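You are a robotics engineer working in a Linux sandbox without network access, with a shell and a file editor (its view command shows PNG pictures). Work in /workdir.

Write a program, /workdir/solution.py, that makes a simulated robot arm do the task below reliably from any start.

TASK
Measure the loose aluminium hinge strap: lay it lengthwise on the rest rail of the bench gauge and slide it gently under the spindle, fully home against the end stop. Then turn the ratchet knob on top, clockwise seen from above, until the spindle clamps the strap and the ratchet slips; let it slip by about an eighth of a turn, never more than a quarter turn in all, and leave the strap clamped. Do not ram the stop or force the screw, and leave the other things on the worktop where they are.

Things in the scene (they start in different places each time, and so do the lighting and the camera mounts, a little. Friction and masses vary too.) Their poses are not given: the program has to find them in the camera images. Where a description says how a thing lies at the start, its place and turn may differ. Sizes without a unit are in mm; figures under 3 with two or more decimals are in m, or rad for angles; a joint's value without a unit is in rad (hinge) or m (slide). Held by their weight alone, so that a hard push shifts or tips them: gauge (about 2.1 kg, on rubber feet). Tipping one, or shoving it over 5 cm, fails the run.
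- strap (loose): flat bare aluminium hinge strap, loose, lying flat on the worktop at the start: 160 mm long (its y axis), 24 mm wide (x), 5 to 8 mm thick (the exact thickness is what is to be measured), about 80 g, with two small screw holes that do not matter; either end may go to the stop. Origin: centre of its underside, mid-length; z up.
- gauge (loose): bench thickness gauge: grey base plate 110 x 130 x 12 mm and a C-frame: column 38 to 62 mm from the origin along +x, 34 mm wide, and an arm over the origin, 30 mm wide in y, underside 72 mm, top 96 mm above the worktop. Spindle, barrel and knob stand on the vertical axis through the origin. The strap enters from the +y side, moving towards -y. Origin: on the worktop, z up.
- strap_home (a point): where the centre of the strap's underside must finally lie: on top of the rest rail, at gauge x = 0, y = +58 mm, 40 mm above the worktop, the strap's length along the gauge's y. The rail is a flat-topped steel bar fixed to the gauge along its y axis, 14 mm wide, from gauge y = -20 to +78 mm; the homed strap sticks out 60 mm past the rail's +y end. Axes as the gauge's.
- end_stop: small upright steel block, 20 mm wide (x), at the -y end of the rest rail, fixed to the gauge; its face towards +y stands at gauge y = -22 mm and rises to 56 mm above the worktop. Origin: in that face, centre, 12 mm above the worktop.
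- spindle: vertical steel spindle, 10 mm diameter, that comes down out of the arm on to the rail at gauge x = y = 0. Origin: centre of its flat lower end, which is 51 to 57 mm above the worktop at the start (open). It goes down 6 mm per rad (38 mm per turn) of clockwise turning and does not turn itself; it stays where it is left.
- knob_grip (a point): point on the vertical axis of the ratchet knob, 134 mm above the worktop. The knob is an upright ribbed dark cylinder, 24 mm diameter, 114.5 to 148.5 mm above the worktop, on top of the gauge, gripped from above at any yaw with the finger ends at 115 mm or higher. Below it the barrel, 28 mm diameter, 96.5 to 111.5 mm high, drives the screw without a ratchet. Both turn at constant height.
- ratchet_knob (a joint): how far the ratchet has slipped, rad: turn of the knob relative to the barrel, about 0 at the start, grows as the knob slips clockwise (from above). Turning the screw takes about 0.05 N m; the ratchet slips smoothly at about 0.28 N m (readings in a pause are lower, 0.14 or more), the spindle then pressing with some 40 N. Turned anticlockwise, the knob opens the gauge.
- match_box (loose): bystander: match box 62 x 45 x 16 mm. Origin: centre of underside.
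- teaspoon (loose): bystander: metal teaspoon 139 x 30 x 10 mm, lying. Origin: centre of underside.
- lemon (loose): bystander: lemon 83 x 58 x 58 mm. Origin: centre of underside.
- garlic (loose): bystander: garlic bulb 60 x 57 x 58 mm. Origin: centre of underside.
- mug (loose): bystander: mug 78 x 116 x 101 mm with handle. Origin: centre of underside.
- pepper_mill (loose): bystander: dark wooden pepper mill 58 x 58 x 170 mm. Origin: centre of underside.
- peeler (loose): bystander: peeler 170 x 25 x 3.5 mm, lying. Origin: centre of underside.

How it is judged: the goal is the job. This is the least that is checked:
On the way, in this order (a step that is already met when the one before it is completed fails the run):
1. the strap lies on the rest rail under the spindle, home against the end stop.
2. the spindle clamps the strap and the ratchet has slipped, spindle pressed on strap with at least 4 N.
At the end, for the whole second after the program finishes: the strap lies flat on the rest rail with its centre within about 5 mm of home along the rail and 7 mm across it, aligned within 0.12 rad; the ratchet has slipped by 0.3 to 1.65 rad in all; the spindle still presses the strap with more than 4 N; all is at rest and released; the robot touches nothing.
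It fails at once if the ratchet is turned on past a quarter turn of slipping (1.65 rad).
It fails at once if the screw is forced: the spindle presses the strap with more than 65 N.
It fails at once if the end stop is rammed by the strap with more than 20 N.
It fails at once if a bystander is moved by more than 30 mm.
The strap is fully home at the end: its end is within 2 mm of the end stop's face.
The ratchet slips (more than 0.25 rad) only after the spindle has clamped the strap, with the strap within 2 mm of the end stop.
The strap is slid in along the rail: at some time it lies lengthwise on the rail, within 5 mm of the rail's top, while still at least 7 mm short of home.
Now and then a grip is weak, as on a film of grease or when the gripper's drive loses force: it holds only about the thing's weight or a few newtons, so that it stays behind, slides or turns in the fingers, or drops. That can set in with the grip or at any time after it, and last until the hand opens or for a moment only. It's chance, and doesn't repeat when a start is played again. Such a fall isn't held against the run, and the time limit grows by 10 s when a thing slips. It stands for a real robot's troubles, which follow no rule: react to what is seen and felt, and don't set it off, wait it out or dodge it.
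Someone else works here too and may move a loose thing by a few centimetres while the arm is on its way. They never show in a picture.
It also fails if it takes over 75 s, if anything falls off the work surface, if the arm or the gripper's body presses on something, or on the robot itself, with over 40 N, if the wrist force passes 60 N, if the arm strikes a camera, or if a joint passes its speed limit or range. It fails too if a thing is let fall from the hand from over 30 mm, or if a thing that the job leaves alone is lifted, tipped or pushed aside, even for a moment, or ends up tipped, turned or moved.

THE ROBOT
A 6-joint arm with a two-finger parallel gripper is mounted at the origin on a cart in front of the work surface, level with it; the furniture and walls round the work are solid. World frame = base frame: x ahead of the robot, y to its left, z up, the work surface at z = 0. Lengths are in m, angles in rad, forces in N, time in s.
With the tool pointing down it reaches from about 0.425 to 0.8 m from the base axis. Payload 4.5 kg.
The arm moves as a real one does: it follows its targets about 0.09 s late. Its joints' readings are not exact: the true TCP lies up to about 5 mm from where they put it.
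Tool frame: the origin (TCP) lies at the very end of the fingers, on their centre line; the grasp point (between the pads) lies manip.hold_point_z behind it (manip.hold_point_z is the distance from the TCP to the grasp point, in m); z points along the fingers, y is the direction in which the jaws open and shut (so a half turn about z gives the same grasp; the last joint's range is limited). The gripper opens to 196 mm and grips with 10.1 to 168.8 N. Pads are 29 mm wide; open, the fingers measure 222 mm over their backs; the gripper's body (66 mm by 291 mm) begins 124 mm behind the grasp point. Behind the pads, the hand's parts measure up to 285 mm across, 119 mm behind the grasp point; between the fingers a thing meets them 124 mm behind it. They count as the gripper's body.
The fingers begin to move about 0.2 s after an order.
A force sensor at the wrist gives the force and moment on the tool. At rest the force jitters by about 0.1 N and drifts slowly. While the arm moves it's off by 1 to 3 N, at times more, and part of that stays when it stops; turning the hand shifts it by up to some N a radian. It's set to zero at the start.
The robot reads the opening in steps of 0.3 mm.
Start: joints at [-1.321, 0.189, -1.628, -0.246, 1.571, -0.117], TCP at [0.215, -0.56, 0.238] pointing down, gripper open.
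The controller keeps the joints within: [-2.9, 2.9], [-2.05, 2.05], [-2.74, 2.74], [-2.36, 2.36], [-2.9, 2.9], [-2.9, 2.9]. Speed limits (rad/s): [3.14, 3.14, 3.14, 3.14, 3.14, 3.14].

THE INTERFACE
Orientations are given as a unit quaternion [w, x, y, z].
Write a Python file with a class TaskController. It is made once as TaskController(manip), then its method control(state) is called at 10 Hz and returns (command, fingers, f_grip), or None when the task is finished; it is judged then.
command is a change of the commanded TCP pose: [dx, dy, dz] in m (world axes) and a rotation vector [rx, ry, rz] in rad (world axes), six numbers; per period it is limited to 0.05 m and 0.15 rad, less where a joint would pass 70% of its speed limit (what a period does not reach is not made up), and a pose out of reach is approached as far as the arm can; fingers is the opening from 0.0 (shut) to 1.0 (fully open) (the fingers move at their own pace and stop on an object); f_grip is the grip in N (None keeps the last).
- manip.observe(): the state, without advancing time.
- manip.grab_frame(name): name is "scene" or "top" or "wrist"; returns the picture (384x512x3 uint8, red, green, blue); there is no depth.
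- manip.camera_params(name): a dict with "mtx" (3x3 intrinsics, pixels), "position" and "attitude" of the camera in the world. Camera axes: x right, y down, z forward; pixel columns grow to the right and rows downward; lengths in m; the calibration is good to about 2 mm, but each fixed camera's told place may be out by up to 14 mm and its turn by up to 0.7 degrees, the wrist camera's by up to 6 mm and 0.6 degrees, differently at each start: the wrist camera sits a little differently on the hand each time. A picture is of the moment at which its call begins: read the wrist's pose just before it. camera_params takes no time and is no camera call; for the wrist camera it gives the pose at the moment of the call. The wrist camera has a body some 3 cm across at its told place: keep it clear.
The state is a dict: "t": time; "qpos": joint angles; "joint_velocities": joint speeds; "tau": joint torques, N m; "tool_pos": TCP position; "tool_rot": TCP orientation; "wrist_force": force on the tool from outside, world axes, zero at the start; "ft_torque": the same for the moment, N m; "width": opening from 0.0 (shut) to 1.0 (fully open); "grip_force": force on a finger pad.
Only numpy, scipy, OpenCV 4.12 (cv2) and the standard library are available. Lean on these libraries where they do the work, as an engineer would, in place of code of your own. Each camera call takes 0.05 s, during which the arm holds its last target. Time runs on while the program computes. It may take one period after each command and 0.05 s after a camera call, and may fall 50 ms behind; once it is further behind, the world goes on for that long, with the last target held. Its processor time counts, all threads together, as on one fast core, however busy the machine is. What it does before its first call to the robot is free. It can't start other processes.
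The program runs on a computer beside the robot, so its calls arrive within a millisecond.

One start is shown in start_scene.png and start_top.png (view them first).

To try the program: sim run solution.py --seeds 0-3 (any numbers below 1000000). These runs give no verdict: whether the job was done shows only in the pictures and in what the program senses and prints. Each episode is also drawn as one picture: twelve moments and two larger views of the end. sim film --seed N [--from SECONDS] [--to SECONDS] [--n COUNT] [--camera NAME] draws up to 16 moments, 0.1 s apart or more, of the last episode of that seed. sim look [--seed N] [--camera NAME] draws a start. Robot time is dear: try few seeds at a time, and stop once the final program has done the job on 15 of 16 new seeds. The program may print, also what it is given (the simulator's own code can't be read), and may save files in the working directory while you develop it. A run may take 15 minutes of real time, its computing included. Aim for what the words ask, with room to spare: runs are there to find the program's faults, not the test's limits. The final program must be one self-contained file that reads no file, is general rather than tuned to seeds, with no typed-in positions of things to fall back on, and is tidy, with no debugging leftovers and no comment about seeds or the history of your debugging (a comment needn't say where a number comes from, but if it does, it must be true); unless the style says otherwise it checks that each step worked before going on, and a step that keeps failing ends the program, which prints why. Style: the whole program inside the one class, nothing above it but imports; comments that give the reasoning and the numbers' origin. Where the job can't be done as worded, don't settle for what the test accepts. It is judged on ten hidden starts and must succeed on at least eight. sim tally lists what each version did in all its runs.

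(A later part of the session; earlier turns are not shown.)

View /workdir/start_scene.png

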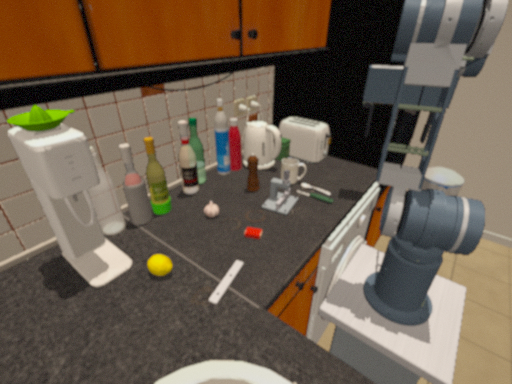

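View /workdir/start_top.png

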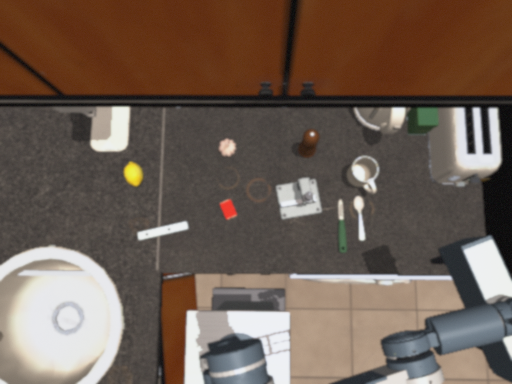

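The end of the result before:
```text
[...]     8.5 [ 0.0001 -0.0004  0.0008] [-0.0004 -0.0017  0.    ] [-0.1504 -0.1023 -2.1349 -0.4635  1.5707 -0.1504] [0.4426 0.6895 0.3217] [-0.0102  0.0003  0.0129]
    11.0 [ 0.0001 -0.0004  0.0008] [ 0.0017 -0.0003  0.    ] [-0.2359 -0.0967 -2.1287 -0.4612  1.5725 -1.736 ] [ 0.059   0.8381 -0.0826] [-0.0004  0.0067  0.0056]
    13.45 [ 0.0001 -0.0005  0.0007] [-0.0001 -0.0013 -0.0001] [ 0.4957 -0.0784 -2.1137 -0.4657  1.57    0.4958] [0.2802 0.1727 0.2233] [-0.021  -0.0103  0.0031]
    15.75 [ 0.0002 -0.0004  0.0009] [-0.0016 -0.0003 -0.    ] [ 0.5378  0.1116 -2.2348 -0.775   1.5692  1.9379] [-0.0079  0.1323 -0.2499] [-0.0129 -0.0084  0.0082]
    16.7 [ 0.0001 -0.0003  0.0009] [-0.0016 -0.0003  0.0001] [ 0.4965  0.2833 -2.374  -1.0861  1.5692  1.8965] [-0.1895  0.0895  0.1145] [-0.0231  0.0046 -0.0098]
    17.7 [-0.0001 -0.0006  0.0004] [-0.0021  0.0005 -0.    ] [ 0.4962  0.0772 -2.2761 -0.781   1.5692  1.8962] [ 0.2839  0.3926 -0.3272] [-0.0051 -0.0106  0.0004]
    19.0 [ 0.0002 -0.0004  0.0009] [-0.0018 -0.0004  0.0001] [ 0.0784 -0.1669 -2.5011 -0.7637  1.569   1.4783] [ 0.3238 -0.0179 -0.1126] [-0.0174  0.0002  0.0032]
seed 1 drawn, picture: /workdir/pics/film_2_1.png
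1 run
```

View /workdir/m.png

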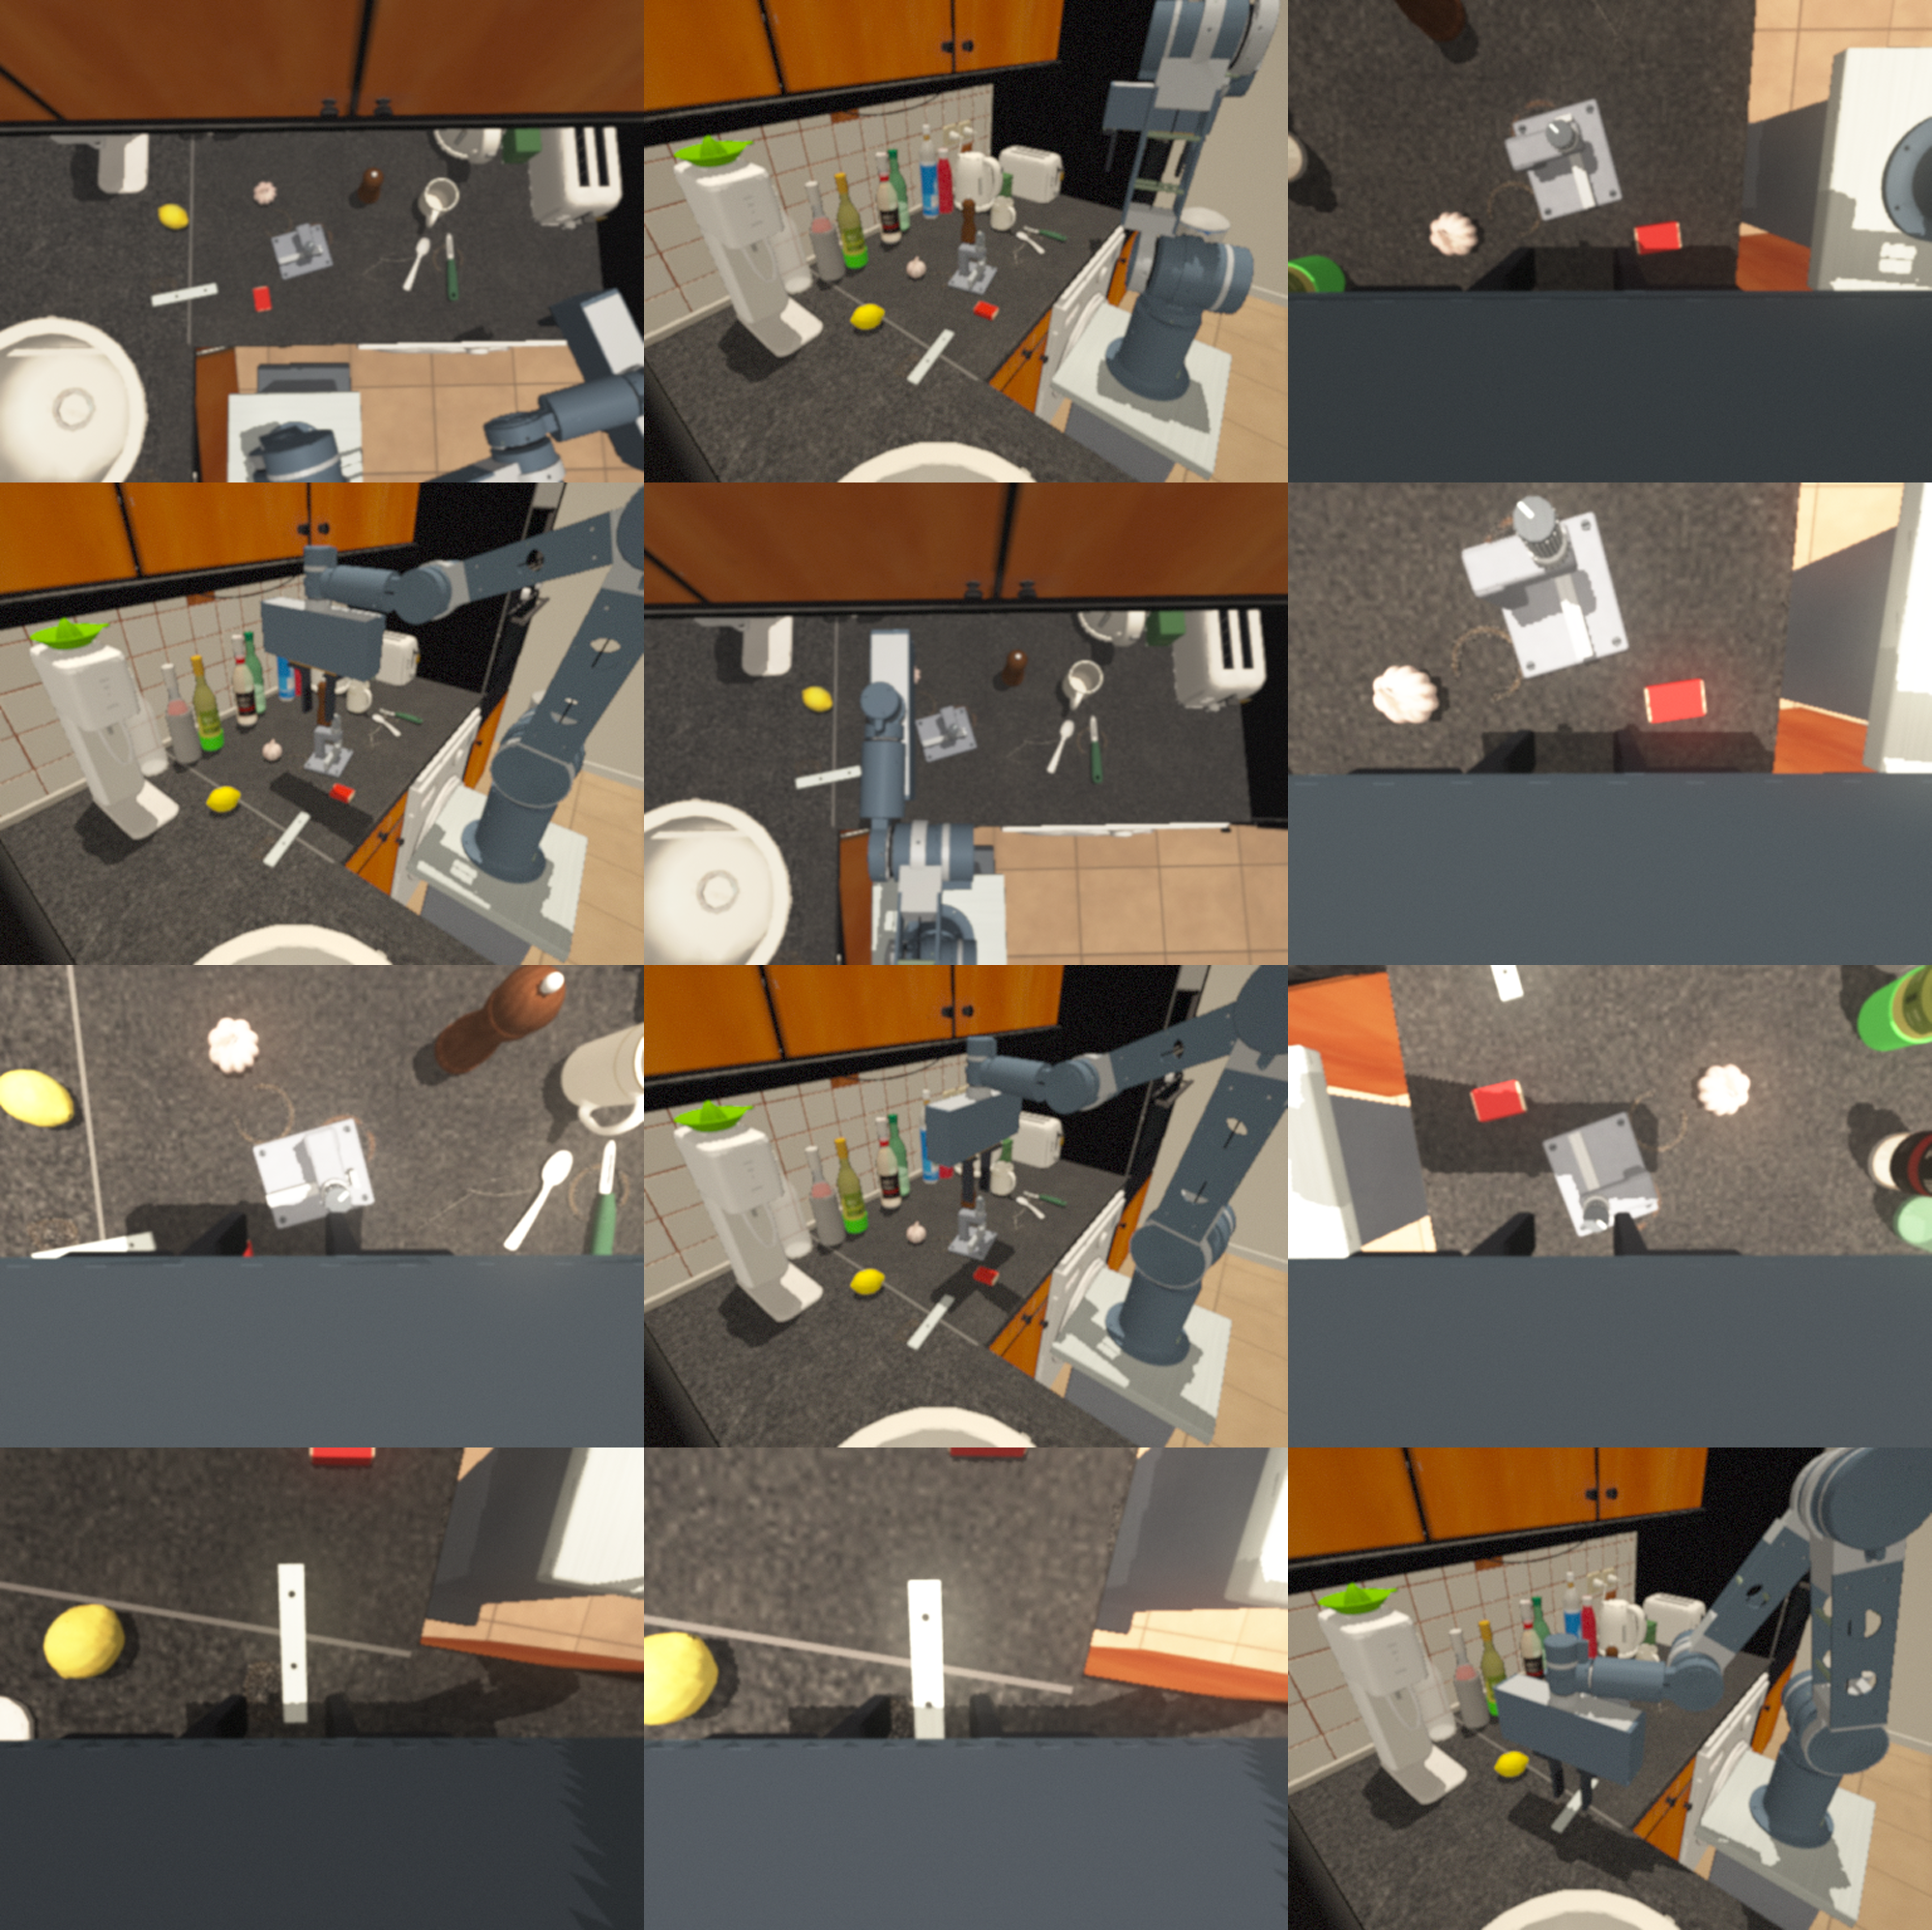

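```bash
cd /workdir; cat > rect.py <<'E'
import cv2,numpy as np,pickle
from scipy.spatial.transform import Rotation as R
P,L=pickle.load(open('d/p1.pkl','rb'))
out=[]
for i,(x,y) in [(2,(215,125)),(5,(205,85)),(6,(250,165)),(7,(245,165)),(8,(250,165)),(1,(262,205))]:
    pass
for i,(x,y) in [(2,(218,125)),(5,(205,85)),(6,(250,165)),(8,(250,165)),(1,(262,205)),(0,(240,200))]:
    h=75 if i not in(0,1) else 37.5
    im=P[i][3][int(y-h):int(y+h),int(x-h):int(x+h),::-1]
    out.append(cv2.resize(im,(600,600),interpolation=cv2.INTER_CUBIC))
cv2.imwrite('m.png',np.vstack([np.hstack(out[:3]),np.hstack(out[3:])]))
np.set_printoptions(precision=3,suppress=True,linewidth=200)
for s in L[:60]: print(round(s['t'],2),s['tool_pos'],s['wrist_force'],s['ft_torque'],round(s['width'],3))
E
python3 rect.py
```

View /workdir/m.png

```text
0.0 [ 0.215 -0.56   0.238] [0. 0. 0.] [0.006 0.004 0.002] 1.0
0.2 [ 0.216 -0.559  0.237] [-0.41  -0.611 -0.198] [-0.08   0.064 -0.001] 1.0
0.3 [ 0.219 -0.553  0.238] [-0.859 -0.883  0.112] [-0.136  0.093  0.005] 1.0
0.4 [ 0.228 -0.541  0.238] [-0.424 -1.218  1.126] [-0.128  0.078 -0.001] 0.931
0.5 [ 0.24  -0.523  0.238] [-0.666  0.444  0.772] [-0.098  0.054 -0.005] 0.822
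0.6 [ 0.255 -0.5    0.238] [-0.171 -0.139 -0.17 ] [-0.075  0.029 -0.   ] 0.71
0.7 [ 0.273 -0.474  0.239] [ 0.316 -0.717 -1.658] [-0.054  0.01  -0.004] 0.598
0.8 [ 0.292 -0.445  0.239] [-0.371 -1.112  0.1  ] [-0.044  0.003 -0.004] 0.484
0.9 [ 0.312 -0.415  0.24 ] [ 0.056  0.439 -0.044] [-0.016 -0.013  0.003] 0.372
1.0 [ 0.333 -0.384  0.24 ] [ 0.235 -0.55   1.325] [ 0.001 -0.025 -0.009] 0.31
1.1 [ 0.353 -0.354  0.24 ] [-1.146  0.352 -0.306] [ 0.032 -0.035  0.001] 0.301
1.2 [ 0.371 -0.326  0.24 ] [ 0.426  0.467 -0.635] [ 0.041 -0.044 -0.002] 0.3
1.3 [ 0.388 -0.301  0.241] [-0.107  0.737  1.719] [ 0.068 -0.048 -0.001] 0.3
1.4 [ 0.401 -0.28   0.241] [ 1.365  1.206 -0.443] [ 0.086 -0.056 -0.003] 0.3
1.5 [ 0.412 -0.264  0.241] [ 0.676  0.871 -0.36 ] [ 0.1   -0.079 -0.006] 0.3
1.6 [ 0.418 -0.254  0.241] [ 0.418  2.268 -0.869] [ 0.141 -0.089 -0.006] 0.3
1.7 [ 0.42  -0.25   0.241] [ 0.215  0.689 -0.266] [ 0.098 -0.04  -0.002] 0.3
1.8 [ 0.42  -0.25   0.241] [-0.27  -0.017  0.17 ] [ 0.002  0.009 -0.008] 0.3
1.9 [ 0.42  -0.25   0.241] [-0.023 -0.06   0.052] [-0.005  0.012 -0.008] 0.3
2.0 [ 0.42  -0.25   0.241] [-0.147 -0.038 -0.018] [-0.001  0.007 -0.007] 0.3
2.1 [ 0.42  -0.25   0.241] [-0.115  0.021  0.171] [ 0.     0.002 -0.006] 0.3
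2.2 [ 0.42  -0.249  0.241] [ 0.418 -0.775 -0.298] [-0.117 -0.022 -0.007] 0.3
2.3 [ 0.422 -0.241  0.239] [ 0.546 -1.039  0.173] [-0.179  0.02  -0.009] 0.3
2.4 [ 0.424 -0.225  0.237] [ 0.32  -1.833  1.326] [-0.137  0.011  0.004] 0.3
2.5 [ 0.428 -0.202  0.234] [ 0.715 -0.173  0.195] [-0.117 -0.008  0.002] 0.3
2.6 [ 0.433 -0.173  0.231] [-0.525  0.285  0.668] [-0.08  -0.02  -0.003] 0.3
2.7 [ 0.438 -0.141  0.226] [ 0.304 -1.54   1.094] [-0.045 -0.015 -0.003] 0.3
2.8 [ 0.444 -0.106  0.222] [-0.109 -0.535  1.569] [-0.017 -0.015  0.004] 0.3
2.9 [ 0.45  -0.071  0.218] [-0.723  0.799  0.071] [ 0.025 -0.01  -0.   ] 0.3
3.0 [ 0.455 -0.036  0.214] [-0.964 -0.038 -0.312] [ 0.039 -0.022 -0.001] 0.3
3.1 [ 0.46  -0.005  0.21 ] [ 0.158  0.393 -0.488] [ 0.07  -0.017  0.006] 0.3
3.2 [0.464 0.022 0.206] [ 1.307  1.03  -1.746] [ 0.108 -0.004  0.002] 0.3
3.3 [0.467 0.042 0.203] [-0.001  1.684 -0.72 ] [ 0.125 -0.024  0.   ] 0.3
3.4 [0.468 0.055 0.201] [ 0.313  1.164 -0.054] [ 0.16  -0.023  0.005] 0.3
3.5 [0.469 0.059 0.201] [ 0.229  1.244 -0.426] [ 0.093 -0.018  0.013] 0.3
3.6 [0.47  0.059 0.201] [ 0.482  0.246 -0.456] [-0.014 -0.     0.004] 0.3
3.7 [0.47  0.059 0.201] [ 0.329  0.24  -0.321] [-0.003 -0.003 -0.002] 0.3
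3.8 [0.47  0.059 0.201] [ 0.41   0.393 -0.336] [-0.001 -0.005  0.008] 0.3
3.9 [0.47  0.059 0.201] [ 0.147  0.441 -0.298] [-0.009  0.005  0.001] 0.3
4.15 [0.471 0.061 0.199] [ 0.782 -0.721  2.962] [-0.084 -0.061  0.001] 0.3
4.25 [0.472 0.066 0.185] [ 0.472 -1.859  2.581] [-0.11  -0.046 -0.001] 0.3
4.35 [0.472 0.076 0.16 ] [ 1.296 -0.77   1.793] [-0.06  -0.037 -0.005] 0.3
4.45 [0.471 0.087 0.132] [-0.311  0.289 -0.196] [0.022 0.002 0.01 ] 0.3
4.55 [0.47  0.096 0.11 ] [ 0.965  1.188 -2.09 ] [ 0.077  0.063 -0.004] 0.3
4.65 [0.47  0.099 0.101] [ 0.133  0.258 -1.942] [0.058 0.032 0.001] 0.3
4.75 [0.47  0.1   0.101] [0.214 0.411 0.58 ] [-0.006 -0.02   0.001] 0.3
4.85 [0.471 0.1   0.101] [0.227 0.319 0.242] [-0.023 -0.003 -0.009] 0.3
4.95 [0.47  0.1   0.101] [-0.028  0.01   0.114] [-0.023 -0.009 -0.004] 0.3
5.05 [0.47  0.1   0.101] [-0.163  0.103  0.214] [-0.019  0.008 -0.006] 0.3
5.2 [0.469 0.1   0.103] [-0.623  0.326 -2.604] [-0.011  0.053  0.   ] 0.3
5.3 [0.469 0.1   0.118] [-0.58  -0.591 -2.882] [-0.015  0.009 -0.003] 0.3
5.4 [0.47  0.1   0.145] [-0.172 -0.652 -1.047] [-0.011 -0.048  0.012] 0.3
5.5 [0.471 0.1   0.169] [ 0.121 -0.492  3.281] [-0.011 -0.04  -0.003] 0.3
5.6 [0.471 0.1   0.18 ] [-0.17   0.594  2.51 ] [-0.008 -0.024 -0.001] 0.3
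5.7 [0.47 0.1  0.18] [-0.5    0.035 -0.537] [-0.008  0.022 -0.012] 0.3
5.8 [0.47 0.1  0.18] [-0.239  0.058  0.003] [-0.005  0.005  0.002] 0.3
5.9 [0.47 0.1  0.18] [-0.368  0.232 -0.015] [-0.     0.008 -0.004] 0.3
6.0 [0.47 0.1  0.18] [-0.673 -0.144  0.168] [-0.01  -0.001 -0.003] 0.3
6.1 [0.47  0.1   0.181] [-0.403  0.46   0.115] [ 0.01  -0.003 -0.006] 0.3
6.2 [0.47  0.099 0.181] [-0.664  0.943  0.052] [ 0.016  0.01  -0.019] 0.3
```

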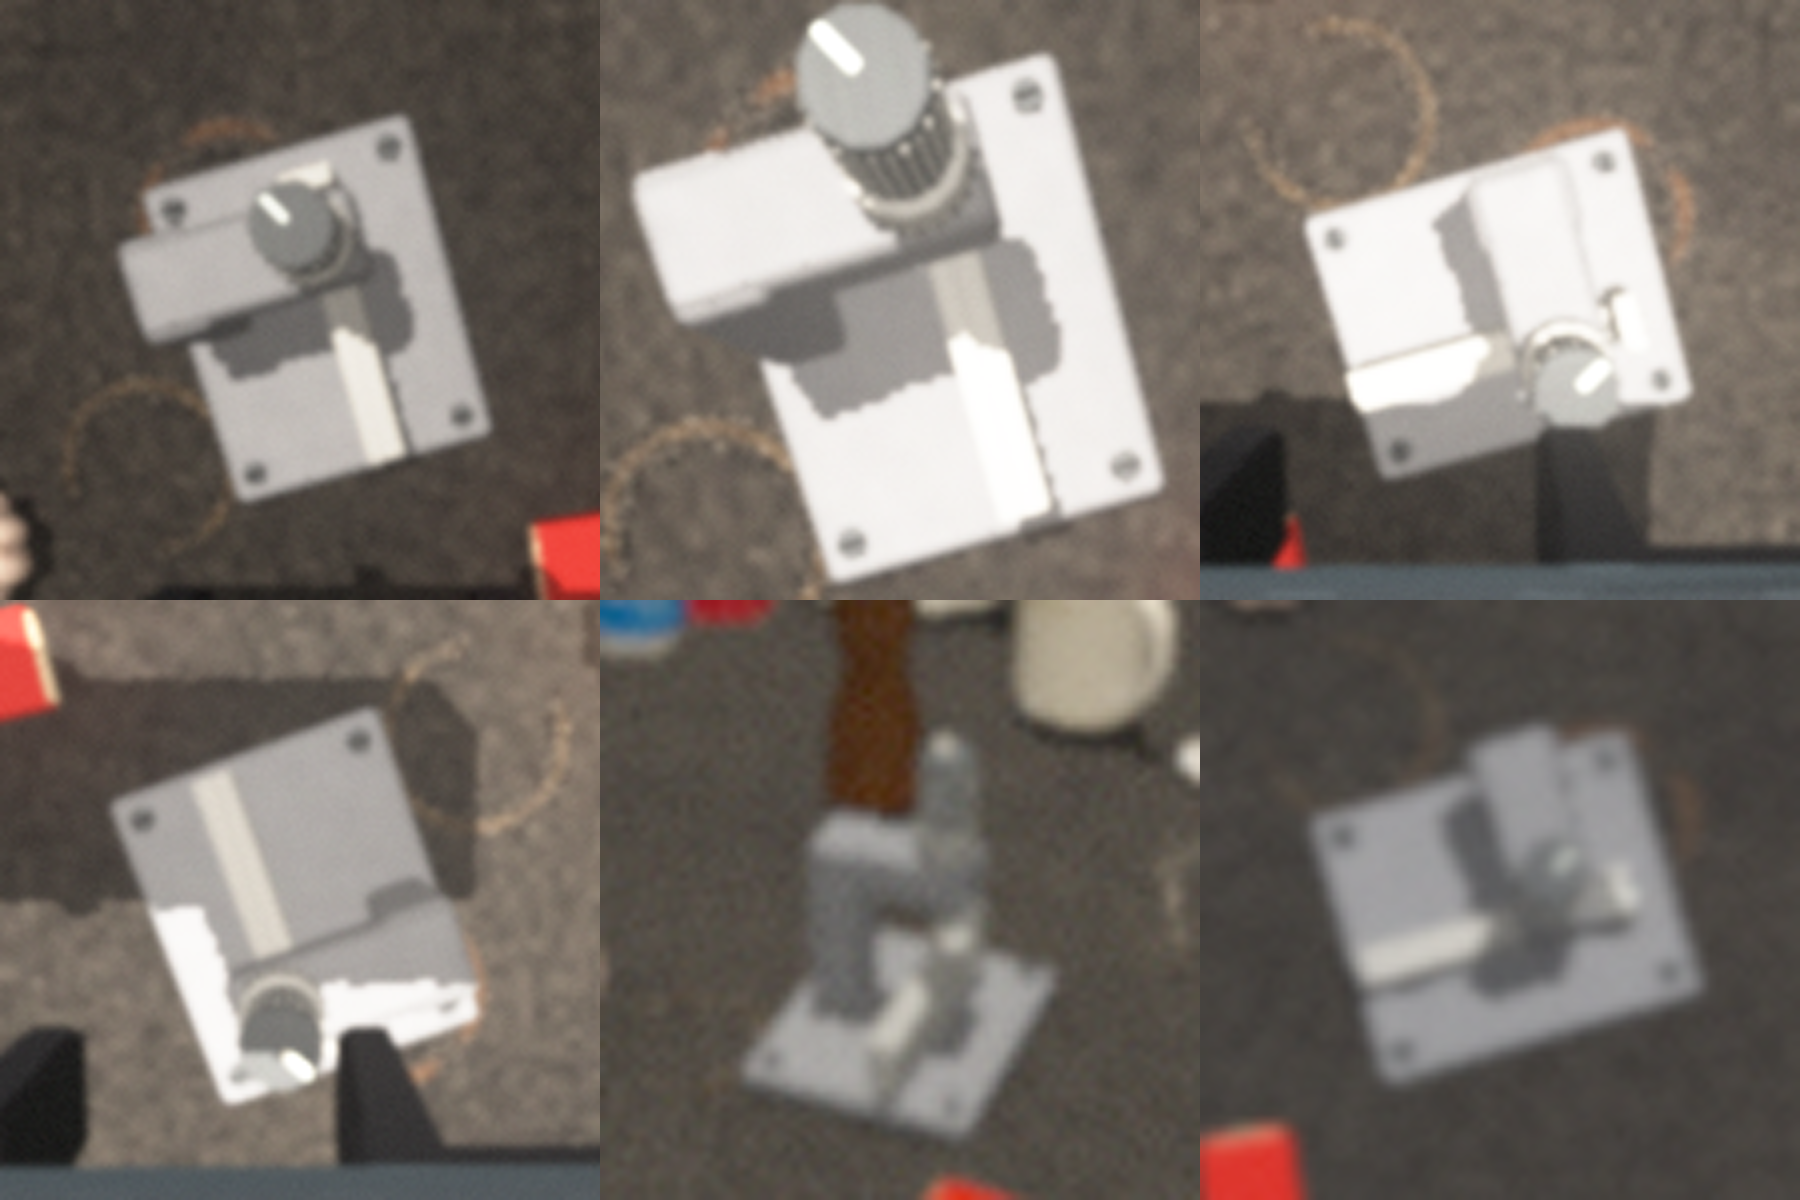

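```bash
cd /workdir; cat > ba.py <<'E'
import cv2,numpy as np,pickle
from scipy.spatial.transform import Rotation as R
from scipy.optimize import least_squares
np.set_printoptions(precision=4,suppress=True,linewidth=200)
P,L=pickle.load(open('d/p1.pkl','rb'))
V={2:((143,50),(0,0),dict(cpm=(143,190),cmm=(407,113),cmp=(494,432),cpp=(241,504),spm=(174,211),smm=(389,148),smp=(461,414),spp=(255,473),k=(292,223),r=(386,459))),
5:((130,10),(600,0),dict(cmm=(1053,52),cmp=(1167,487),cpp=(835,586),smm=(1027,95),smp=(1125,465),spp=(852,543),k=(862,75),r=(1025,521))),
6:((175,90),(1200,0),dict(cpp=(1304,217),cpm=(1625,125),cmm=(1694,397),cmp=(1386,482),spp=(1335,238),spm=(1603,161),smm=(1661,379),smp=(1399,452),k=(1578,386),r=(1354,393))),
8:((175,90),(0,600),dict(cmp=(109,802),cpp=(378,706),cpm=(482,1018),cmm=(228,1107),smp=(142,820),spp=(358,740),r=(209,777)))}
def res(x):
    o=[]
    for i,(org,off,d) in V.items():
        c=P[i][1]; Rc=R.from_quat(c['attitude'],scalar_first=True); pc=c['position']+Rc.apply(x[3:6]); Rc=Rc*R.from_rotvec(x[6:9])
        for k,uv in d.items():
            uv=(np.array(uv)-off+.5)/4-.5+org
            if k=='k': q=[0,0,.1485]
            elif k=='r': q=[0,.078,.04]
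            else:
                s=np.array([1 if a=='p' else -1 for a in k[1:]])
                q=np.r_[x[9:11]+s*(np.array([.055,.065])-(x[11] if k[0]=='s' else 0)),.012]
            w=R.from_euler('z',x[2]).apply(q)+[x[0],x[1],x[12]]
            h=c['mtx']@Rc.inv().apply(w-pc); o+=list(h[:2]/h[2]*[1,1]-uv)
    return np.r_[o,x[3:6]/.01,x[6:9]/.02,x[12]/.005]
x=np.zeros(13);x[0]=.48
r=least_squares(res,x);print(r.x,r.fun.std());print(r.fun)
print(np.sqrt(np.diag(np.linalg.inv(r.jac.T@r.jac)))*.3)
E
python3 ba.py
```

```text
[ 0.4855 -0.0423  0.271   0.0057 -0.0003 -0.0032  0.0078 -0.002   0.0054  0.0114  0.0177  0.0106 -0.0007] 0.4487252815814399
[-0.8186  0.4459  0.2052 -0.3385  0.2561  0.4562 -0.396   0.4751 -0.053   0.0357  0.046  -0.2319  0.5351  0.4558  0.2917  0.3642 -0.189   0.1395  0.2654 -0.1585 -0.1999 -0.6753  0.1756  0.5041
 -0.7799 -0.1567  0.0794  0.8578  0.1801 -0.0344  0.3671  0.1161  0.5011  0.5296 -0.1944 -1.963  -0.6163  0.2362  0.2144 -0.1398  0.2609 -0.1199 -0.5188 -0.0417  0.2176 -0.2403  0.7551 -0.3656
  0.4292 -0.1451  0.6184 -0.4008 -0.6848  0.2723 -0.0468 -0.7638 -0.4367  0.4755 -0.5521 -0.3562 -0.0474  0.1915 -0.7104  0.2826  0.2107  0.1556  0.1596  0.302   0.4128 -0.3028  0.5687 -0.0303
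 -0.3163  0.3914 -0.0999  0.2687 -0.1497]
[0.0002 0.0002 0.0028 0.0005 0.0006 0.0014 0.0012 0.0011 0.0027 0.0002 0.0002 0.0001 0.0013]
```

```bash
cd /workdir; mkdir -p tops; for i in 1 2 3 4; do cp pics/look_$i.png tops/$i.png; done; for i in $(seq 7 26); do cp pics/look_$i.png tops/$((i-2)).png; done
time (for s in $(seq 25 100); do f=$(sim look --seed $s --camera top | sed 's/picture: //'); mv $f tops/$s.png; done); ls tops | wc -l
cat > tri.py <<'E'
import cv2,numpy as np,pickle
P,L=pickle.load(open('d/p1.pkl','rb'))
cv2.imwrite('m.png',np.hstack([cv2.resize(P[i][3][:250,130:430,::-1],None,fx=3,fy=3,interpolation=cv2.INTER_CUBIC) for i in (3,4)]))
E
python3 tri.py
```

View /workdir/m.png

```text
100

real	8m18.197s
user	0m3.864s
sys	0m1.492s
```

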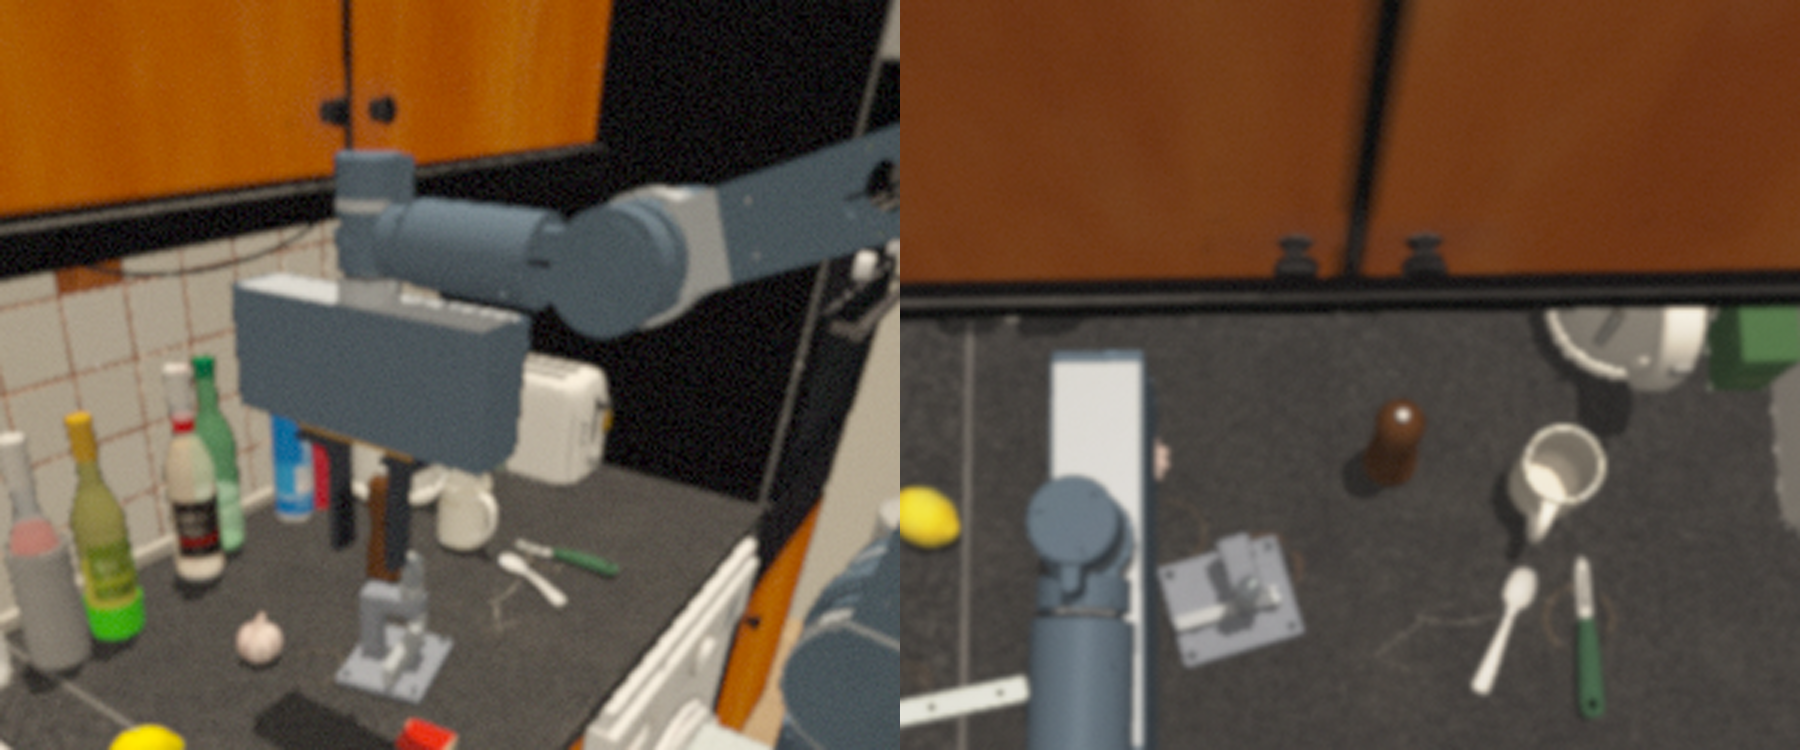

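```bash
cd /workdir; cat > tri.py <<'E'
import cv2,numpy as np,pickle
from scipy.spatial.transform import Rotation as R
P,L=pickle.load(open('d/p1.pkl','rb'))
def M(i):
    c=P[i][1];r=R.from_quat(c['attitude'],scalar_first=True).as_matrix().T
    return c['mtx']@np.c_[r,-r@c['position']]
for n,a,b in [('knob',(328,113),(1295,243)),('knob2',(377,110),(1423,243)),('housing',(375,153),(1073,521)),('door',(349,170),(1350,278)),('body',(237,282),(1053,355)),('mill',(378,478),(1403,413))]:
    X=cv2.triangulatePoints(M(3),M(4),np.array(a)/3+[130,0],(np.array(b)-[900,0])/3+[130,0]);print(n,(X[:3]/X[3]).ravel().round(3))
E
python3 tri.py
cat > vis.py <<'E'
import cv2
import numpy as np
from scipy.optimize import least_squares
from scipy.spatial.transform import Rotation


class TaskController:
    STRAP_SIZE = (0.024, 0.160)
    STRAP_TOP = 0.0065
    PLATE_SIZE = (0.110, 0.130)
    PLATE_TOP = 0.012
    PLATE_CENTRE = np.array([0.012, 0.018])
    SCREW = np.array([0.0445, 0.0545])

    @staticmethod
    def place(pose, points):
        c, s = np.cos(pose[3]), np.sin(pose[3])
        return np.asarray(points) @ np.array([[c, s, 0], [-s, c, 0], [0, 0, 1]]) + pose[:3]

    def camera(self, view, mount=None):
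        eye, axes = view["eye"], view["axes"]
        if view["wrist"]:
            mount = self.mount if mount is None else mount
            eye = eye + axes @ mount[:3]
            axes = axes @ Rotation.from_rotvec(mount[3:]).as_matrix()
        return view["mtx"] @ np.c_[axes.T, -axes.T @ eye], eye

    def search(self, view, size, centre, reach, yaws, marks=None):
        cell = 0.003
        n = int(np.ceil((reach + np.hypot(*size) / 2) / cell)) + 3
        matrix, _ = self.camera(view)
        hx, hy = (int(round(s / 2 / cell)) for s in size)
        m = int(reach / cell)
        def at(image, dx, dy):
            return image[n + dy - m:n + dy + m + 1, n + dx - m:n + dx + m + 1]
        found = []
        log = np.log(cv2.GaussianBlur(view["grey"], (0, 0), 0.7) + 8)
        grid = np.mgrid[-m:m + 1, -m:m + 1] * cell
        for yaw in yaws:
            c, s = np.cos(yaw), np.sin(yaw)
            plane = np.array([[c * cell, -s * cell, centre[0] - n * cell * (c - s)],
                              [s * cell, c * cell, centre[1] - n * cell * (s + c)],
                              [0, 0, centre[2]], [0, 0, 1]])
            flat = cv2.warpPerspective(log, matrix @ plane, (2 * n + 1,) * 2,
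                                       flags=cv2.INTER_LINEAR | cv2.WARP_INVERSE_MAP,
                                       borderMode=cv2.BORDER_REPLICATE)
            gx = cv2.Sobel(flat, cv2.CV_32F, 1, 0, scale=1 / 4)
            gy = cv2.Sobel(flat, cv2.CV_32F, 0, 1, scale=1 / 4)
            norm = cv2.sqrt(gx * gx + gy * gy + 0.15 ** 2)
            sides, ends = cv2.blur(gx / norm, (1, hy | 1)), cv2.blur(gy / norm, ((2 * hx - 3) | 1, 1))
            parts = np.array([-k * at(sides, k * hx, j * (hy // 2)) for k in (-1, 1) for j in (-1, 1)]
                             + [-k * at(ends, 0, k * hy) for k in (-1, 1)])
            score = (parts.mean(0) + parts.min(0)) / 2
            row, col = np.unravel_index(score.argmax(), score.shape)
            found.append((score[row, col], np.r_[self.place(np.r_[centre, yaw], [(col - m) * cell, (row - m) * cell, 0]), yaw]))
        found.sort(key=lambda f: -f[0])
        out = []
        for f in found:
            if all(np.linalg.norm(f[1][:2] - g[1][:2]) > 0.03 for g in out): out.append(f)
        return out
E
cat > t1.py <<'E'
import cv2,numpy as np,pickle,time
from scipy.spatial.transform import Rotation as R
from vis import *
cv2.setNumThreads(1)
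np.set_printoptions(precision=3,suppress=True,linewidth=200)
P,L=pickle.load(open('d/p1.pkl','rb'));c=P[0][1]
T=TaskController()
for s in range(1,101):
    im=cv2.imread(f'tops/{s}.png')
    v=dict(eye=c['position'],axes=R.from_quat(c['attitude'],scalar_first=True).as_matrix(),mtx=c['mtx'],wrist=False,grey=im.min(2).astype(np.float32))
    t=time.time()
    a=T.search(v,T.STRAP_SIZE,[.5,0,.006],.5,np.arange(48)*np.pi/48)
    b=T.search(v,T.PLATE_SIZE,[.5,0,.012],.5,np.arange(36)*np.pi/36)
    print(s,'%.2f %.2f'%(a[0][0],a[1][0]),a[0][1][[0,1,3]],'| %.2f %.2f'%(b[0][0],b[1][0]),b[0][1][[0,1,3]],b[1][1][:2],round(time.time()-t,2))
E
python3 t1.py
```

```text
knob [ 0.632 -0.072  0.597]
knob2 [ 0.63  -0.152  0.597]
housing [0.461 0.069 0.577]
door [ 0.631 -0.108  0.541]
body [0.604 0.101 0.466]
mill [ 0.645 -0.179  0.149]
1 0.93 0.55 [0.384 0.289 0.196] | 0.74 0.38 [ 0.488 -0.003  0.262] [0.719 0.45 ] 0.5
2 0.93 0.52 [0.381 0.181 0.196] | 0.72 0.58 [ 0.39  -0.238  2.88 ] [0.7   0.425] 0.52
3 0.92 0.44 [0.487 0.166 1.244] | 0.67 0.37 [ 0.538 -0.232  0.087] [0.704 0.423] 0.5
4 0.93 0.62 [0.396 0.12  0.982] | 0.72 0.41 [ 0.455 -0.143  2.88 ] [0.671 0.443] 0.53
5 0.93 0.55 [0.353 0.259 2.945] | 0.60 0.46 [ 0.487 -0.149  3.054] [0.693 0.42 ] 0.44
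6 0.92 0.60 [0.454 0.28  2.683] | 0.76 0.39 [ 0.473 -0.136  3.054] [0.729 0.42 ] 0.39
7 0.92 0.53 [0.469 0.319 0.916] | 0.68 0.47 [ 0.505 -0.059  2.967] [0.722 0.336] 0.39
8 0.91 0.45 [0.382 0.167 3.076] | 0.65 0.41 [ 0.507 -0.108  0.175] [0.689 0.433] 0.39
9 0.91 0.75 [0.381 0.322 2.291] | 0.78 0.39 [ 0.449 -0.213  0.175] [0.71  0.402] 0.37
10 0.93 0.48 [0.436 0.17  0.785] | 0.72 0.47 [ 0.481 -0.088  2.967] [0.698 0.45 ] 0.45
11 0.89 0.44 [0.49  0.28  1.702] | 0.76 0.38 [ 0.418 -0.074  2.88 ] [0.669 0.443] 0.5
12 0.91 0.44 [0.51  0.275 1.178] | 0.78 0.43 [ 0.481 -0.023  2.88 ] [0.719 0.423] 0.43
13 0.91 0.49 [0.327 0.255 1.244] | 0.74 0.39 [ 0.459 -0.09   3.054] [0.719 0.426] 0.61
14 0.92 0.47 [0.479 0.249 1.374] | 0.63 0.40 [ 0.492 -0.005  0.175] [0.671 0.429] 0.68
15 0.90 0.41 [0.467 0.126 1.963] | 0.77 0.33 [ 0.453 -0.047  2.88 ] [0.704 0.421] 0.68
16 0.93 0.54 [0.351 0.253 3.076] | 0.74 0.42 [ 0.492 -0.062  3.054] [0.71  0.414] 0.72
17 0.94 0.70 [0.389 0.216 0.524] | 0.73 0.40 [ 0.473 -0.133  3.054] [ 0.479 -0.311] 0.57
18 0.91 0.48 [0.464 0.236 1.374] | 0.80 0.40 [ 0.401 -0.172  2.88 ] [0.703 0.406] 0.73
19 0.93 0.46 [0.421 0.113 3.011] | 0.81 0.44 [ 0.37  -0.183  2.88 ] [0.692 0.426] 0.57
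20 0.93 0.47 [0.481 0.079 0.131] | 0.80 0.38 [ 0.407 -0.114  0.   ] [0.698 0.447] 0.52
21 0.92 0.44 [0.523 0.195 0.327] | 0.83 0.51 [0.436 0.005 2.88 ] [0.694 0.429] 0.59
22 0.93 0.60 [0.546 0.263 0.196] | 0.79 0.62 [ 0.468 -0.114  0.087] [0.689 0.414] 0.56
23 0.93 0.51 [0.475 0.328 1.244] | 0.68 0.55 [ 0.483 -0.123  2.88 ] [0.723 0.444] 0.54
24 0.91 0.71 [0.538 0.194 0.851] | 0.79 0.52 [ 0.428 -0.225  0.   ] [0.72  0.414] 0.51
25 0.94 0.57 [0.384 0.273 2.291] | 0.65 0.38 [ 0.492 -0.195  3.054] [0.737 0.306] 0.55
26 0.93 0.49 [0.528 0.248 2.749] | 0.68 0.55 [ 0.478 -0.026  0.087] [0.67  0.425] 0.64
27 0.93 0.56 [0.432 0.158 3.076] | 0.70 0.51 [ 0.537 -0.016  2.967] [0.725 0.435] 0.54
28 0.91 0.51 [0.411 0.132 2.553] | 0.68 0.38 [ 0.453 -0.14   2.88 ] [ 0.446 -0.209] 0.5
29 0.94 0.49 [0.509 0.032 0.851] | 0.84 0.48 [ 0.376 -0.118  2.967] [0.687 0.42 ] 0.48
30 0.93 0.50 [0.441 0.144 2.356] | 0.76 0.56 [ 0.446 -0.201  0.   ] [0.719 0.411] 0.62
31 0.93 0.50 [0.41  0.195 0.   ] | 0.70 0.42 [ 0.485 -0.075  0.   ] [0.707 0.435] 0.53
32 0.93 0.46 [0.374 0.357 2.094] | 0.70 0.38 [ 0.474 -0.154  3.054] [0.702 0.437] 0.54
33 0.93 0.49 [0.469 0.218 0.654] | 0.66 0.61 [ 0.501 -0.131  2.967] [0.671 0.405] 0.43
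34 0.90 0.43 [0.41  0.239 1.44 ] | 0.66 0.48 [ 0.55  -0.119  0.087] [0.704 0.438] 0.4
35 0.93 0.42 [0.429 0.175 1.113] | 0.71 0.43 [ 0.483 -0.098  0.262] [0.707 0.433] 0.42
36 0.92 0.73 [0.453 0.242 2.356] | 0.80 0.44 [ 0.408 -0.127  3.054] [0.716 0.397] 0.56
37 0.92 0.44 [0.5   0.297 0.   ] | 0.85 0.54 [ 0.408 -0.189  0.087] [0.701 0.415] 0.5
38 0.91 0.44 [0.406 0.124 1.244] | 0.62 0.44 [ 0.506 -0.246  0.087] [0.692 0.414] 0.54
39 0.94 0.45 [0.365 0.265 2.618] | 0.86 0.44 [ 0.388 -0.21   3.054] [0.711 0.412] 0.5
40 0.94 0.45 [0.422 0.179 0.458] | 0.60 0.47 [ 0.497 -0.095  2.793] [0.708 0.402] 0.58
41 0.93 0.66 [0.523 0.273 0.524] | 0.76 0.31 [ 0.446 -0.107  0.175] [ 0.44  -0.355] 0.59
42 0.91 0.61 [0.378 0.341 2.225] | 0.71 0.36 [ 0.434 -0.153  0.   ] [0.706 0.42 ] 0.54
43 0.92 0.47 [0.356 0.19  0.458] | 0.76 0.42 [ 0.492 -0.064  0.262] [0.7  0.43] 0.44
44 0.94 0.50 [0.343 0.333 2.618] | 0.79 0.53 [ 0.455 -0.087  0.262] [0.698 0.417] 0.39
45 0.94 0.60 [0.473 0.162 0.   ] | 0.78 0.42 [ 0.419 -0.042  0.175] [0.686 0.433] 0.38
46 0.92 0.57 [0.486 0.259 0.524] | 0.64 0.35 [ 0.496 -0.163  0.087] [ 0.54  -0.391] 0.36
47 0.93 0.55 [0.524 0.107 0.393] | 0.64 0.38 [ 0.513 -0.167  2.967] [0.7   0.422] 0.4
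48 0.94 0.73 [0.405 0.123 2.945] | 0.68 0.51 [ 0.52  -0.219  0.175] [0.677 0.423] 0.43
49 0.91 0.54 [0.425 0.165 0.851] | 0.66 0.57 [ 0.475 -0.093  0.087] [0.696 0.411] 0.43
50 0.93 0.65 [0.426 0.308 2.356] | 0.82 0.60 [ 0.471 -0.113  0.262] [0.704 0.42 ] 0.5
51 0.91 0.57 [0.451 0.317 0.589] | 0.64 0.35 [ 0.494 -0.221  2.967] [0.712 0.46 ] 0.45
52 0.92 0.55 [0.439 0.28  1.963] | 0.71 0.43 [0.515 0.007 2.793] [0.701 0.434] 0.47
53 0.94 0.72 [0.32  0.291 0.589] | 0.66 0.39 [ 0.506 -0.045  0.262] [0.715 0.397] 0.52
54 0.91 0.60 [0.367 0.256 1.374] | 0.76 0.34 [ 0.441 -0.156  0.087] [ 0.738 -0.428] 0.53
55 0.93 0.82 [0.365 0.239 0.327] | 0.81 0.38 [ 0.412 -0.03   2.967] [ 0.582 -0.362] 0.48
56 0.94 0.47 [0.437 0.174 0.916] | 0.61 0.57 [ 0.504 -0.109  0.175] [0.686 0.441] 0.43
57 0.93 0.43 [0.464 0.218 0.785] | 0.82 0.41 [ 0.398 -0.028  2.967] [0.723 0.391] 0.4
58 0.93 0.42 [0.427 0.301 2.553] | 0.86 0.43 [ 0.4   -0.098  2.967] [0.715 0.442] 0.43
59 0.92 0.43 [0.424 0.238 2.16 ] | 0.76 0.42 [ 0.449 -0.167  3.054] [0.683 0.442] 0.41
60 0.93 0.61 [0.397 0.101 0.589] | 0.86 0.63 [ 0.401 -0.232  0.262] [0.714 0.412] 0.42
61 0.94 0.49 [0.439 0.26  2.618] | 0.68 0.38 [ 0.504 -0.194  0.175] [0.708 0.415] 0.46
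62 0.93 0.50 [0.462 0.335 0.916] | 0.77 0.43 [ 0.449 -0.137  3.054] [0.691 0.426] 0.59
63 0.93 0.44 [0.509 0.046 0.065] | 0.79 0.52 [ 0.446 -0.126  0.   ] [0.695 0.408] 0.54
64 0.91 0.59 [0.529 0.059 0.065] | 0.80 0.59 [ 0.427 -0.108  3.054] [0.68  0.405] 0.46
65 0.93 0.59 [0.397 0.23  0.916] | 0.85 0.47 [ 0.429 -0.006  2.967] [0.701 0.434] 0.47
66 0.92 0.47 [0.478 0.134 0.982] | 0.87 0.64 [ 0.392 -0.178  0.087] [0.696 0.416] 0.54
67 0.94 0.42 [0.428 0.128 0.72 ] | 0.74 0.63 [0.695 0.396 1.571] [ 0.522 -0.264] 0.66
68 0.94 0.43 [0.485 0.205 0.982] | 0.80 0.42 [ 0.409 -0.165  0.087] [0.689 0.426] 0.55
69 0.90 0.53 [0.383 0.315 1.178] | 0.79 0.60 [ 0.451 -0.018  0.175] [0.686 0.435] 0.49
70 0.94 0.47 [0.429 0.27  2.422] | 0.85 0.37 [ 0.396 -0.168  0.262] [ 0.729 -0.425] 0.51
71 0.93 0.70 [0.501 0.141 2.029] | 0.70 0.36 [ 0.479 -0.173  0.087] [0.723 0.417] 0.54
72 0.92 0.66 [0.431 0.147 1.571] | 0.63 0.40 [ 0.504 -0.113  2.88 ] [0.69  0.451] 0.58
73 0.94 0.58 [0.449 0.162 2.683] | 0.71 0.37 [ 0.492 -0.189  0.262] [0.703 0.445] 0.49
74 0.92 0.59 [0.399 0.274 1.833] | 0.80 0.38 [ 0.385 -0.2    0.087] [0.705 0.421] 0.47
75 0.95 0.47 [0.416 0.147 0.   ] | 0.69 0.37 [ 0.503 -0.063  0.087] [ 0.714 -0.428] 0.55
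76 0.91 0.43 [0.39  0.29  2.553] | 0.70 0.38 [ 0.506 -0.032  0.175] [ 0.432 -0.319] 0.57
77 0.91 0.50 [0.366 0.255 0.524] | 0.69 0.54 [ 0.491 -0.204  3.054] [0.719 0.426] 0.44
78 0.92 0.50 [0.336 0.302 0.654] | 0.79 0.51 [0.427 0.015 0.175] [0.694 0.429] 0.54
79 0.92 0.53 [0.372 0.2   0.851] | 0.73 0.38 [ 0.381 -0.176  2.88 ] [0.666 0.442] 0.52
80 0.92 0.48 [0.495 0.221 2.945] | 0.78 0.37 [ 0.387 -0.088  0.087] [0.654 0.456] 0.55
81 0.93 0.52 [0.513 0.294 0.654] | 0.78 0.49 [ 0.427 -0.193  0.087] [0.711 0.415] 0.44
82 0.93 0.52 [0.523 0.131 2.422] | 0.72 0.56 [ 0.507 -0.048  0.262] [0.713 0.432] 0.48
83 0.93 0.39 [0.489 0.178 1.767] | 0.79 0.39 [ 0.41  -0.233  3.054] [0.726 0.417] 0.51
84 0.94 0.71 [0.448 0.302 1.702] | 0.78 0.50 [ 0.425 -0.144  0.175] [0.701 0.42 ] 0.56
85 0.92 0.50 [0.489 0.169 2.422] | 0.68 0.47 [ 0.506 -0.03   0.   ] [0.71  0.426] 0.45
86 0.94 0.39 [0.431 0.33  0.   ] | 0.63 0.52 [ 0.523 -0.153  3.054] [0.723 0.414] 0.51
87 0.94 0.53 [0.446 0.101 2.814] | 0.67 0.54 [ 0.545 -0.003  0.   ] [0.71  0.444] 0.49
88 0.95 0.80 [0.475 0.071 0.262] | 0.65 0.31 [ 0.499 -0.16   0.087] [ 0.728 -0.44 ] 0.52
89 0.93 0.50 [0.364 0.221 2.029] | 0.83 0.49 [ 0.378 -0.132  2.88 ] [0.682 0.437] 0.57
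90 0.93 0.40 [0.467 0.302 2.291] | 0.59 0.40 [ 0.467 -0.072  3.054] [0.726 0.444] 0.56
91 0.92 0.42 [0.448 0.368 0.262] | 0.69 0.36 [0.491 0.05  2.967] [0.084 0.149] 0.51
92 0.91 0.48 [0.387 0.295 2.225] | 0.63 0.60 [ 0.527 -0.177  3.054] [0.696 0.419] 0.52
93 0.91 0.43 [0.48  0.136 2.487] | 0.82 0.63 [ 0.404 -0.174  0.   ] [0.68  0.408] 0.41
94 0.93 0.44 [0.414 0.273 2.683] | 0.77 0.39 [ 0.446 -0.11   2.88 ] [0.724 0.405] 0.5
95 0.90 0.42 [0.476 0.318 1.702] | 0.87 0.35 [ 0.386 -0.168  3.054] [ 0.743 -0.449] 0.57
96 0.91 0.54 [0.397 0.214 2.094] | 0.71 0.40 [ 0.492 -0.02   3.054] [0.725 0.42 ] 0.66
97 0.90 0.46 [0.43  0.299 1.702] | 0.74 0.39 [ 0.419 -0.009  0.262] [0.694 0.444] 0.55
98 0.94 0.42 [0.327 0.189 0.131] | 0.71 0.49 [ 0.496 -0.048  3.054] [0.674 0.414] 0.57
99 0.93 0.56 [0.479 0.286 0.851] | 0.67 0.37 [ 0.515 -0.046  0.262] [0.714 0.434] 0.46
100 0.93 0.49 [0.503 0.201 1.374] | 0.83 0.34 [ 0.407 -0.022  2.88 ] [0.695 0.447] 0.41
```

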